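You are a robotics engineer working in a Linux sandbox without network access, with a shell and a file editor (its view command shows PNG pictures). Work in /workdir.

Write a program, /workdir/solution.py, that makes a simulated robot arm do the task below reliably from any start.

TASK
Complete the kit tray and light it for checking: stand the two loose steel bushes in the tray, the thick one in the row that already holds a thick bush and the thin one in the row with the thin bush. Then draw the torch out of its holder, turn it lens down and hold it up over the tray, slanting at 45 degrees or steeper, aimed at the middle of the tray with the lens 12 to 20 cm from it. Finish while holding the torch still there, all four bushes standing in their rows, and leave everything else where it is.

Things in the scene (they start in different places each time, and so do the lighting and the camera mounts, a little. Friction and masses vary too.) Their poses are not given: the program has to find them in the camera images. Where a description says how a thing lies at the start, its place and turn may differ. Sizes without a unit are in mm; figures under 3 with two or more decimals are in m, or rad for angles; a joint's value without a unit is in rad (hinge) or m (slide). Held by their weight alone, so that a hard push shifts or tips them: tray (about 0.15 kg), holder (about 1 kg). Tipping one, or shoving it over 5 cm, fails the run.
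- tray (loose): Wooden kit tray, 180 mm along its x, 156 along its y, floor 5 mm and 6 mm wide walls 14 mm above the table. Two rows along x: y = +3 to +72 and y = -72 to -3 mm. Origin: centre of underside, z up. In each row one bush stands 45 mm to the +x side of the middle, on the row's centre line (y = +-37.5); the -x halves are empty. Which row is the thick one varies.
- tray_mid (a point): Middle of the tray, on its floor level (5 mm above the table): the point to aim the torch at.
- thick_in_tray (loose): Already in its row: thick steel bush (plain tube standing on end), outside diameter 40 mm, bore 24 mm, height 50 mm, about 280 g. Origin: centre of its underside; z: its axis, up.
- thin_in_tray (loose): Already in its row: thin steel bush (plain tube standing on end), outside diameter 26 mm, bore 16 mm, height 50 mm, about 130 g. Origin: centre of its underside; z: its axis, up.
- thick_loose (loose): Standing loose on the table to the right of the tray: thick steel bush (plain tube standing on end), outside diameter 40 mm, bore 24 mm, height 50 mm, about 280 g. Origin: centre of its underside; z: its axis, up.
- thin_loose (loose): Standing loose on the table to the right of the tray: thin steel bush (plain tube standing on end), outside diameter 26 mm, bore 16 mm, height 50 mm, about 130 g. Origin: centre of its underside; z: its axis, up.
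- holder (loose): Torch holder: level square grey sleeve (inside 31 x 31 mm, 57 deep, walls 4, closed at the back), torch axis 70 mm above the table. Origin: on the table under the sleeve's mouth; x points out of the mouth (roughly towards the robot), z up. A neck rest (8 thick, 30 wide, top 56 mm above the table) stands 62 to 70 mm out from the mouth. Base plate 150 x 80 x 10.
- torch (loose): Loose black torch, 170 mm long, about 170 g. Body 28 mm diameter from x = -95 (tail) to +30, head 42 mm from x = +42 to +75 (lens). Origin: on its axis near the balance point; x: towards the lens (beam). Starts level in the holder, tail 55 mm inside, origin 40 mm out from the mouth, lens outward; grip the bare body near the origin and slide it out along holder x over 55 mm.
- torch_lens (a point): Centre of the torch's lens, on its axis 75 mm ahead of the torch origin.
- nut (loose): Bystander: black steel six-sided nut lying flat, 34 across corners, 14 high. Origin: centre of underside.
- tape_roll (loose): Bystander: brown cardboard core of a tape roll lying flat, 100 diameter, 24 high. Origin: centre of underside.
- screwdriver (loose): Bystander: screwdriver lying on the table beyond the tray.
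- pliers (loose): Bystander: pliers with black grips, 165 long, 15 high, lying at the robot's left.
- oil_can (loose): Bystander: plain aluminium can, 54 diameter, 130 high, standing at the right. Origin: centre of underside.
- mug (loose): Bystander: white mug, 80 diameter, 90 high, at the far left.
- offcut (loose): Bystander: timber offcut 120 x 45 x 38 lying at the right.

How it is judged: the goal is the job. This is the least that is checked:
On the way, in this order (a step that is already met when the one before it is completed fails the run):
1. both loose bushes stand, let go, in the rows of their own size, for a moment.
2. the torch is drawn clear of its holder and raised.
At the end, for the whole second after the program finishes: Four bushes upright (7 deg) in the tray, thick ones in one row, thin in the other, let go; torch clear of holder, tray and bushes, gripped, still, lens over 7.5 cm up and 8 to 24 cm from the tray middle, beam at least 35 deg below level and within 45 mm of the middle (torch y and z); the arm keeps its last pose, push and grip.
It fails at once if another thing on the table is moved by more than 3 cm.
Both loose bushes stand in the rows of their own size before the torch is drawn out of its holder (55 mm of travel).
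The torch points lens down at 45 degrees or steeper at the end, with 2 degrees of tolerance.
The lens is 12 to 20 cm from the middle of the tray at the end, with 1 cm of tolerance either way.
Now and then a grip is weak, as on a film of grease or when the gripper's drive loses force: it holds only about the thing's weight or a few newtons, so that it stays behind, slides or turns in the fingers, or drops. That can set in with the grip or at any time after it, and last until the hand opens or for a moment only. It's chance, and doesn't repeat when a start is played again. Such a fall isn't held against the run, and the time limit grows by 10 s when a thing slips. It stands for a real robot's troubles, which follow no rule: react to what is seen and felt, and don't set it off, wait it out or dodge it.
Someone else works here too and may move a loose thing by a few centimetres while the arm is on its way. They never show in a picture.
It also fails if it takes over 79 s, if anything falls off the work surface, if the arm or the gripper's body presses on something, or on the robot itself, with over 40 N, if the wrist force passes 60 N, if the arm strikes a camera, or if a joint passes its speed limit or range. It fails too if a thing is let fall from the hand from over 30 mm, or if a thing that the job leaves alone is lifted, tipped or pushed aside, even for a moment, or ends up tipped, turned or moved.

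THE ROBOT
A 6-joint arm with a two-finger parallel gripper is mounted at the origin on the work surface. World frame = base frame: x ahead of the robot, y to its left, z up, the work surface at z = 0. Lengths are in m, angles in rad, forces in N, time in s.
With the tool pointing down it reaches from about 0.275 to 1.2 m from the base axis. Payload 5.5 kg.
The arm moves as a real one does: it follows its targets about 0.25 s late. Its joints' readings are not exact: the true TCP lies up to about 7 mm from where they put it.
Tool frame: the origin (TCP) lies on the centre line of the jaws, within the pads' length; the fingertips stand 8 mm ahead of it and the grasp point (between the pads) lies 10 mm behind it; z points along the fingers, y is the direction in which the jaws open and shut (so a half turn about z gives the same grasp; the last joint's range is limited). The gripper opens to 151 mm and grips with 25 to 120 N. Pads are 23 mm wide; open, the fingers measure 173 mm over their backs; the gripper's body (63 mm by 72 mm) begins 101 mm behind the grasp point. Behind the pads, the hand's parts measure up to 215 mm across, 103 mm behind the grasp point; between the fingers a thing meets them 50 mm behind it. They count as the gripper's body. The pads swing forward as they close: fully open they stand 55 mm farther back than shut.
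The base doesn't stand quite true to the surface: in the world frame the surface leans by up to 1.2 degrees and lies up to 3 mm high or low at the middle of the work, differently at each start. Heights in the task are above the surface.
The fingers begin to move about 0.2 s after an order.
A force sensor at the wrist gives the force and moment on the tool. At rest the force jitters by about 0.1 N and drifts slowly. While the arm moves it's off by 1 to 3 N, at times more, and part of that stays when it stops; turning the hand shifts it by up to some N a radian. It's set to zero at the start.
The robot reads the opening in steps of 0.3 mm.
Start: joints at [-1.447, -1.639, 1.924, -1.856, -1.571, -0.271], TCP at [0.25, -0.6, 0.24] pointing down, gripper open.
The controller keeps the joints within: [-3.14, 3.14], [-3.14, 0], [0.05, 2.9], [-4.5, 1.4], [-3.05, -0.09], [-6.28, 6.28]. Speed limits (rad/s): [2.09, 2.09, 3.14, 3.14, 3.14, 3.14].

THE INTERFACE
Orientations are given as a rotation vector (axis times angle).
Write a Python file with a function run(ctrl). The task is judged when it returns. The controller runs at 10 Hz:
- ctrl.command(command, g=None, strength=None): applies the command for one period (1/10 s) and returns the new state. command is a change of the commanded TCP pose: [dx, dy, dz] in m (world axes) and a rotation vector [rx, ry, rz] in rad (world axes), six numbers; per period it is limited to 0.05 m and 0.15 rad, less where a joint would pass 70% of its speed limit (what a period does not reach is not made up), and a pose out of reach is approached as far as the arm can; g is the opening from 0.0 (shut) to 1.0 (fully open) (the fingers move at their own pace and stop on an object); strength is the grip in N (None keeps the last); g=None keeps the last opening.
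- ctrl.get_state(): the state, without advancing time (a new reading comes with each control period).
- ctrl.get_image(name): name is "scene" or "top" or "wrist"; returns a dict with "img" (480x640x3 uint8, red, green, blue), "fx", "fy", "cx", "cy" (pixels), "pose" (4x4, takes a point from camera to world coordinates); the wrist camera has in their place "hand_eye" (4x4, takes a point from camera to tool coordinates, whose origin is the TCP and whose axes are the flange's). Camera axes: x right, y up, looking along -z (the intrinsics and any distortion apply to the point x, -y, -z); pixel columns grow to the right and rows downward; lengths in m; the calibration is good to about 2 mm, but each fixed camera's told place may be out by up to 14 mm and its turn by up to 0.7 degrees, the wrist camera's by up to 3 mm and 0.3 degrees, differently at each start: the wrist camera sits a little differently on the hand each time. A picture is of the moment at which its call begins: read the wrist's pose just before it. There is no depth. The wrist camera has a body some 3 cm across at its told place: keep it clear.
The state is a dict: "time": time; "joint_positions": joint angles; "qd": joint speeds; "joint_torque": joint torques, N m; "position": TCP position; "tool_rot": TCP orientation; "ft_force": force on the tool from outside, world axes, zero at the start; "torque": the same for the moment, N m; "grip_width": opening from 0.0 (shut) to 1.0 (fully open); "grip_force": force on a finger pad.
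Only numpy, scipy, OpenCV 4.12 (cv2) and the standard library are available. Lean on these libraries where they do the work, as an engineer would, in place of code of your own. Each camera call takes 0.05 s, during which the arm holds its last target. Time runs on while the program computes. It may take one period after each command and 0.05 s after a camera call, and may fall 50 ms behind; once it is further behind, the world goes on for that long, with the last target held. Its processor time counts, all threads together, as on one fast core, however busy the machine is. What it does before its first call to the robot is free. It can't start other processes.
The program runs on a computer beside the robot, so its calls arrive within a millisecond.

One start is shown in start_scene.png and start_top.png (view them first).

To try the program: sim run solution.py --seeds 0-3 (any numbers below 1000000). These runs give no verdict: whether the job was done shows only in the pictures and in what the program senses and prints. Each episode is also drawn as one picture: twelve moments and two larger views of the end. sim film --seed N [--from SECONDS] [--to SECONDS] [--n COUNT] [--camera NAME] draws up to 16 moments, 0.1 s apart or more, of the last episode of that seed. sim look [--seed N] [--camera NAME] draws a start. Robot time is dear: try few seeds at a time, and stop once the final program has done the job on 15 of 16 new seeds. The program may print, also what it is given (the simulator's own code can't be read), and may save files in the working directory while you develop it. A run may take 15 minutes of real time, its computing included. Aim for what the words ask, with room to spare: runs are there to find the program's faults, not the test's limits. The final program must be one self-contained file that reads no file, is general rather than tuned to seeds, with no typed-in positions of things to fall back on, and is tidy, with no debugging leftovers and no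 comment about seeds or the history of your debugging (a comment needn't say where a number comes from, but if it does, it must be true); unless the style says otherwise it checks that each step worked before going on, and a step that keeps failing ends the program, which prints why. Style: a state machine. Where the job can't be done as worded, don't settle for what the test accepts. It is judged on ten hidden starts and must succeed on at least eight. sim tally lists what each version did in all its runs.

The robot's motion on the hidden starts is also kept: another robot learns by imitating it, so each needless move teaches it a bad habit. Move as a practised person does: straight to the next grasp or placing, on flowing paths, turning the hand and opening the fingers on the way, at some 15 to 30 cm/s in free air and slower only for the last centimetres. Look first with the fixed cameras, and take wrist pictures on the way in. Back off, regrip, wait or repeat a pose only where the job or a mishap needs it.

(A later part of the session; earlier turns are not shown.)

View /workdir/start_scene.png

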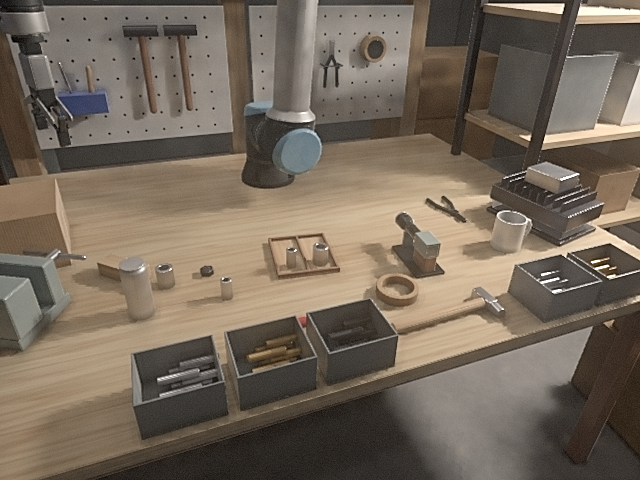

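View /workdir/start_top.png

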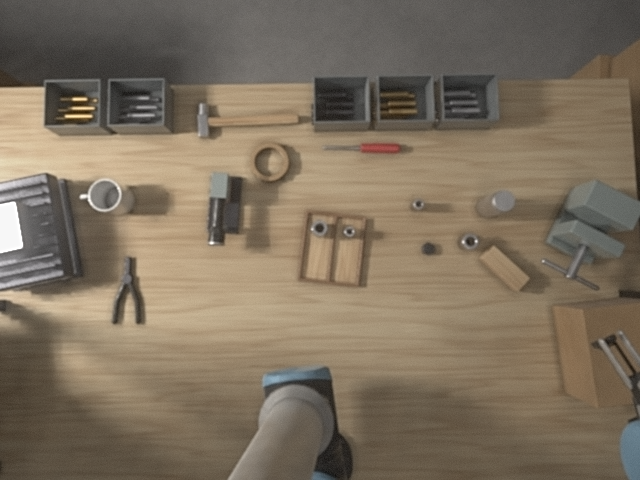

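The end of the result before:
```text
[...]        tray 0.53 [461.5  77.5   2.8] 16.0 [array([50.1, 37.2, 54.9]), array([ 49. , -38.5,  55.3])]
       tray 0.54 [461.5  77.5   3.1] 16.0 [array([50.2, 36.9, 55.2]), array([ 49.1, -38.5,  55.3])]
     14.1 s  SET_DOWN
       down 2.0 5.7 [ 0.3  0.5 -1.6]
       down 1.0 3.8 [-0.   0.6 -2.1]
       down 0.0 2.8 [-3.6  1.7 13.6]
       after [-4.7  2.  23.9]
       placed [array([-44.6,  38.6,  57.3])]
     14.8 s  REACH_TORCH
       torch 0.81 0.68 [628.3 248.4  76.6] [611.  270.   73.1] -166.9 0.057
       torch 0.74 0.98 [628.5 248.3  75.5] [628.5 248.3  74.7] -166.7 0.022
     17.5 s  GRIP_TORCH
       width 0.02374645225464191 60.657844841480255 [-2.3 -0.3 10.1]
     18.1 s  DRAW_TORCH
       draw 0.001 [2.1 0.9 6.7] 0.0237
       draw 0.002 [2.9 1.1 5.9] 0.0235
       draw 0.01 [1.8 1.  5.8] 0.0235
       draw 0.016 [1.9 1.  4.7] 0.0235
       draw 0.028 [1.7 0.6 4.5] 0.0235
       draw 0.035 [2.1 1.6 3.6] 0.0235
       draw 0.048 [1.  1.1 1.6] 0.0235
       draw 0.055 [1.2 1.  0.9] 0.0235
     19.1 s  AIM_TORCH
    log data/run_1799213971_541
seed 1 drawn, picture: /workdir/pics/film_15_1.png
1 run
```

```bash
cd /workdir; cat > t4.py <<'E'
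exec(open('lib.py').read())
sh,st=load('_541')
crop=lambda t:cv2.resize(lab(at(sh,t))[170:410,140:460],None,fx=2,fy=2,interpolation=cv2.INTER_CUBIC)
sheet([crop(4.1),crop(10.8),crop(13),*[lab(at(sh,t)) for t in (16.5,17,17.3,18.1,18.8,19.4,20,20.7,22)]])
for c,g,s in st:
    if 3.3<s['time']<4.6 or 6.6<s['time']<7.9: print(round(s['time'],2),round(g,2),s['position'].round(4),s['ft_force'].round(1),round(s['grip_width']*151,1),round(s['grip_force'],1))
E
python3 t4.py
```

View /workdir/z.png

```text
3.45 0.36 [ 0.3743 -0.3613  0.0413] [0.1 1.  0.3] 53.9 0.0
3.55 0.36 [ 0.3743 -0.3612  0.0372] [ 0.5  1.3 -0.9] 53.9 0.0
3.65 0.0 [ 0.3743 -0.3612  0.035 ] [ 0.5  0.8 -0.9] 53.9 0.0
3.75 0.0 [ 0.3743 -0.3612  0.0339] [ 0.8  1.  -0.5] 53.9 0.0
3.85 0.0 [ 0.3743 -0.3612  0.0333] [ 0.4  1.3 -0.7] 39.7 0.0
3.95 0.0 [ 0.3743 -0.3614  0.0332] [-5.   9.7 30.8] 24.3 34.1
4.05 0.0 [ 0.3746 -0.3618  0.0336] [-1.7  4.6 13.7] 22.9 59.8
4.15 0.0 [ 0.3746 -0.3619  0.0336] [-1.9  5.  14.9] 22.9 59.9
4.3 0.0 [ 0.3746 -0.3617  0.0337] [0.6 0.8 2.4] 22.9 59.8
4.4 0.0 [ 0.3742 -0.361   0.0354] [-0.3  1.2 -2.2] 22.9 60.1
4.55 0.0 [ 0.3743 -0.3609  0.0452] [ 1.3  0.4 -1.7] 22.9 60.1
6.65 0.0 [0.4278 0.0253 0.059 ] [ 0.5  0.6 -1.1] 22.9 60.1
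6.8 0.0 [0.4275 0.0287 0.0479] [-0.1  1.4 -2.8] 22.9 60.1
6.9 0.0 [0.4273 0.0295 0.0429] [ 0.3  0.8 -2.1] 22.9 60.1
7.0 0.0 [0.4271 0.03   0.0393] [ 0.5  0.7 -1.4] 22.9 60.1
7.1 0.0 [0.427  0.0301 0.037 ] [-3.4  0.7 10.1] 22.9 61.9
7.2 0.0 [0.4283 0.0297 0.0368] [-6.2  2.4 29.2] 22.9 64.0
7.3 0.32 [0.4284 0.0297 0.0369] [-1.8  0.  16. ] 22.9 62.4
7.4 0.32 [0.4281 0.0299 0.037 ] [ 1.6 -0.4  5.8] 22.9 61.0
7.5 0.32 [0.4271 0.0302 0.0367] [-0.3  0.7  0.2] 37.2 0.0
7.65 0.32 [0.427  0.0303 0.0371] [-0.1  0.3 -0.3] 48.1 0.0
7.75 0.32 [0.4269 0.0303 0.0396] [-0.1 -0.2  0.1] 48.1 0.0
```

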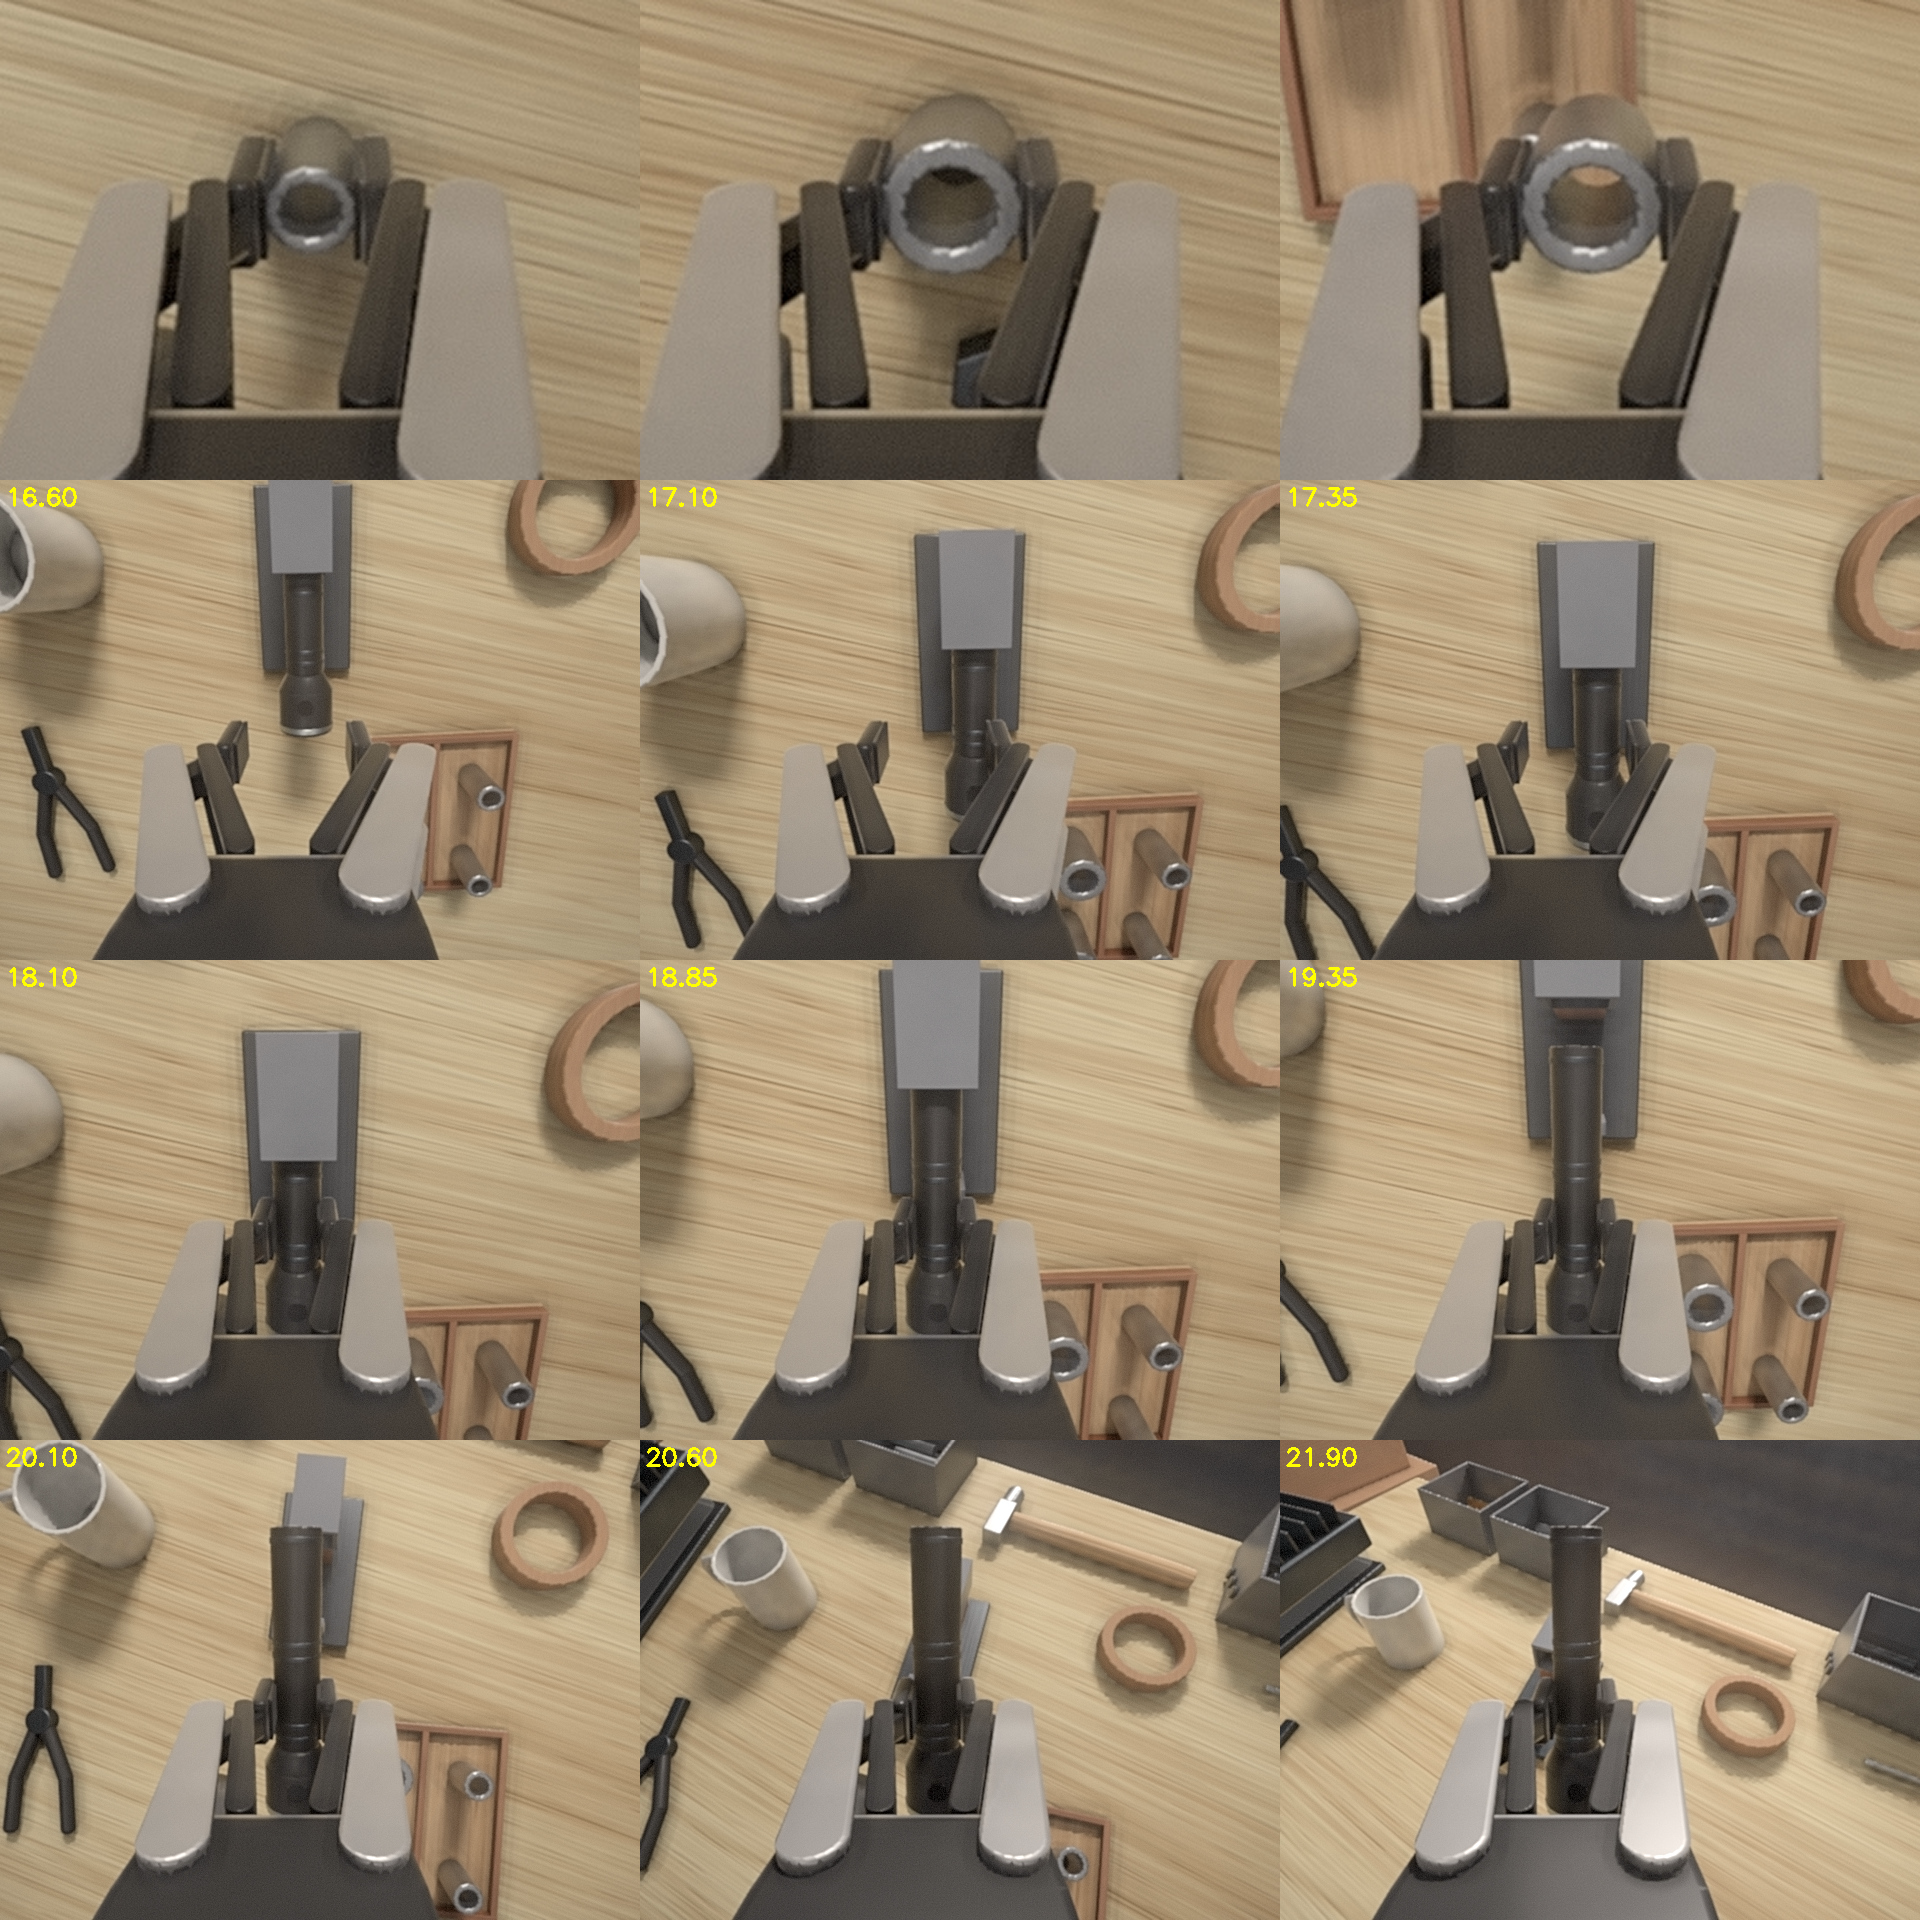

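```bash
cd /workdir; cat > drop.py <<'E'

class Job(Job):
    def peek(self):
        arm=self.arm
        for _ in range(3): arm.step()
        p=arm.commanded[:3,3].copy(); p[2]=0.2; p[0]-=0.05
        arm.opening_order=0.12
        for v in arm.travel(Route(arm.commanded,[arm.commanded[:3,3]+0.05*Z],hand_pose(p,0))): pass
        for _ in range(4):
            arm.step();arm.step();arm.step();arm.look()
        arm.look_fixed('scene'); print('peek',arm.state['time'])
        for v in arm.travel(Route(arm.commanded,[],hand_pose(p+[0.03,0.05,-.07],0))): pass
    def carry_bush(self):
        arm,size=self.arm,self.todo.pop(0)
        goal=hand_pose(self.seat(size,-SEAT_X)-Z*0.02,heading(self.tray))
        route=arch(arm.commanded,goal,0.03,0.03,hand_points(0.04),self.obstacles(but=size))
        for v in arm.travel(route):
            if route.done>route.length*(0.25 if self.todo else 0.5): arm.opening_order=2*BUSH_RADII[size][1]+0.004
            if arm.opening>2*BUSH_RADII[size][1]+0.001: break
        self.peek()
        return State.REACH_BUSH if self.todo else State.REACH_TORCH
    def aim_torch(self):
        arm=self.arm; a=arm.commanded[:3,3]
        arm.opening_order=0.032
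        for v in arm.travel(Route(arm.commanded,[a+0.015*self.torch[:3,0]],displaced(arm.commanded,0.015*self.torch[:3,0]+.08*Z))): pass
        self.peek()
        return State.DONE
E
cat solution.py drop.py harness.py > dev2.py; sim run dev2.py --seeds 2-3 | grep  "peek\|seed\|log\|peaks\|rror"
```

```text
seed 2: ran (28.22 s, 0.42 s of it while the program computed)
  peaks (forces smoothed over 0.04 s; joint_speed as a share of its limit): {'wrist_N': 18.63, 'joint_speed': 0.28}; upsets: ['thick_loose was moved 19 mm at 2.0 s']
    peek 7.6917
    peek 15.7917
    peek 25.5417
    log data/run_1799214146_866
seed 3: ran (27.71 s, 0.41 s of it while the program computed)
  peaks (forces smoothed over 0.04 s; joint_speed as a share of its limit): {'wrist_N': 13.21, 'joint_speed': 0.25}; upsets: ['thick_loose was moved 25 mm at 1.3 s']
    peek 8.075
    peek 15.675
    peek 25.025
    log data/run_1799214121_924
seed 2 drawn, picture: /workdir/pics/film_17_2.png
seed 3 drawn, picture: /workdir/pics/film_17_3.png
```

```bash
cd /workdir; cat > t4.py <<'E'
exec(open('lib.py').read())
ims=[]
for n,ts in (('_866',(7.65,15.75,25.5)),('_924',(8.05,15.65,25.0))):
    sh,st=load(n)
    ims+=[lab(at(sh,t)) for t in ts]+[lab(at(sh,t+1)) for t in ts]
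sheet(ims)
E
python3 t4.py
```

View /workdir/z.png

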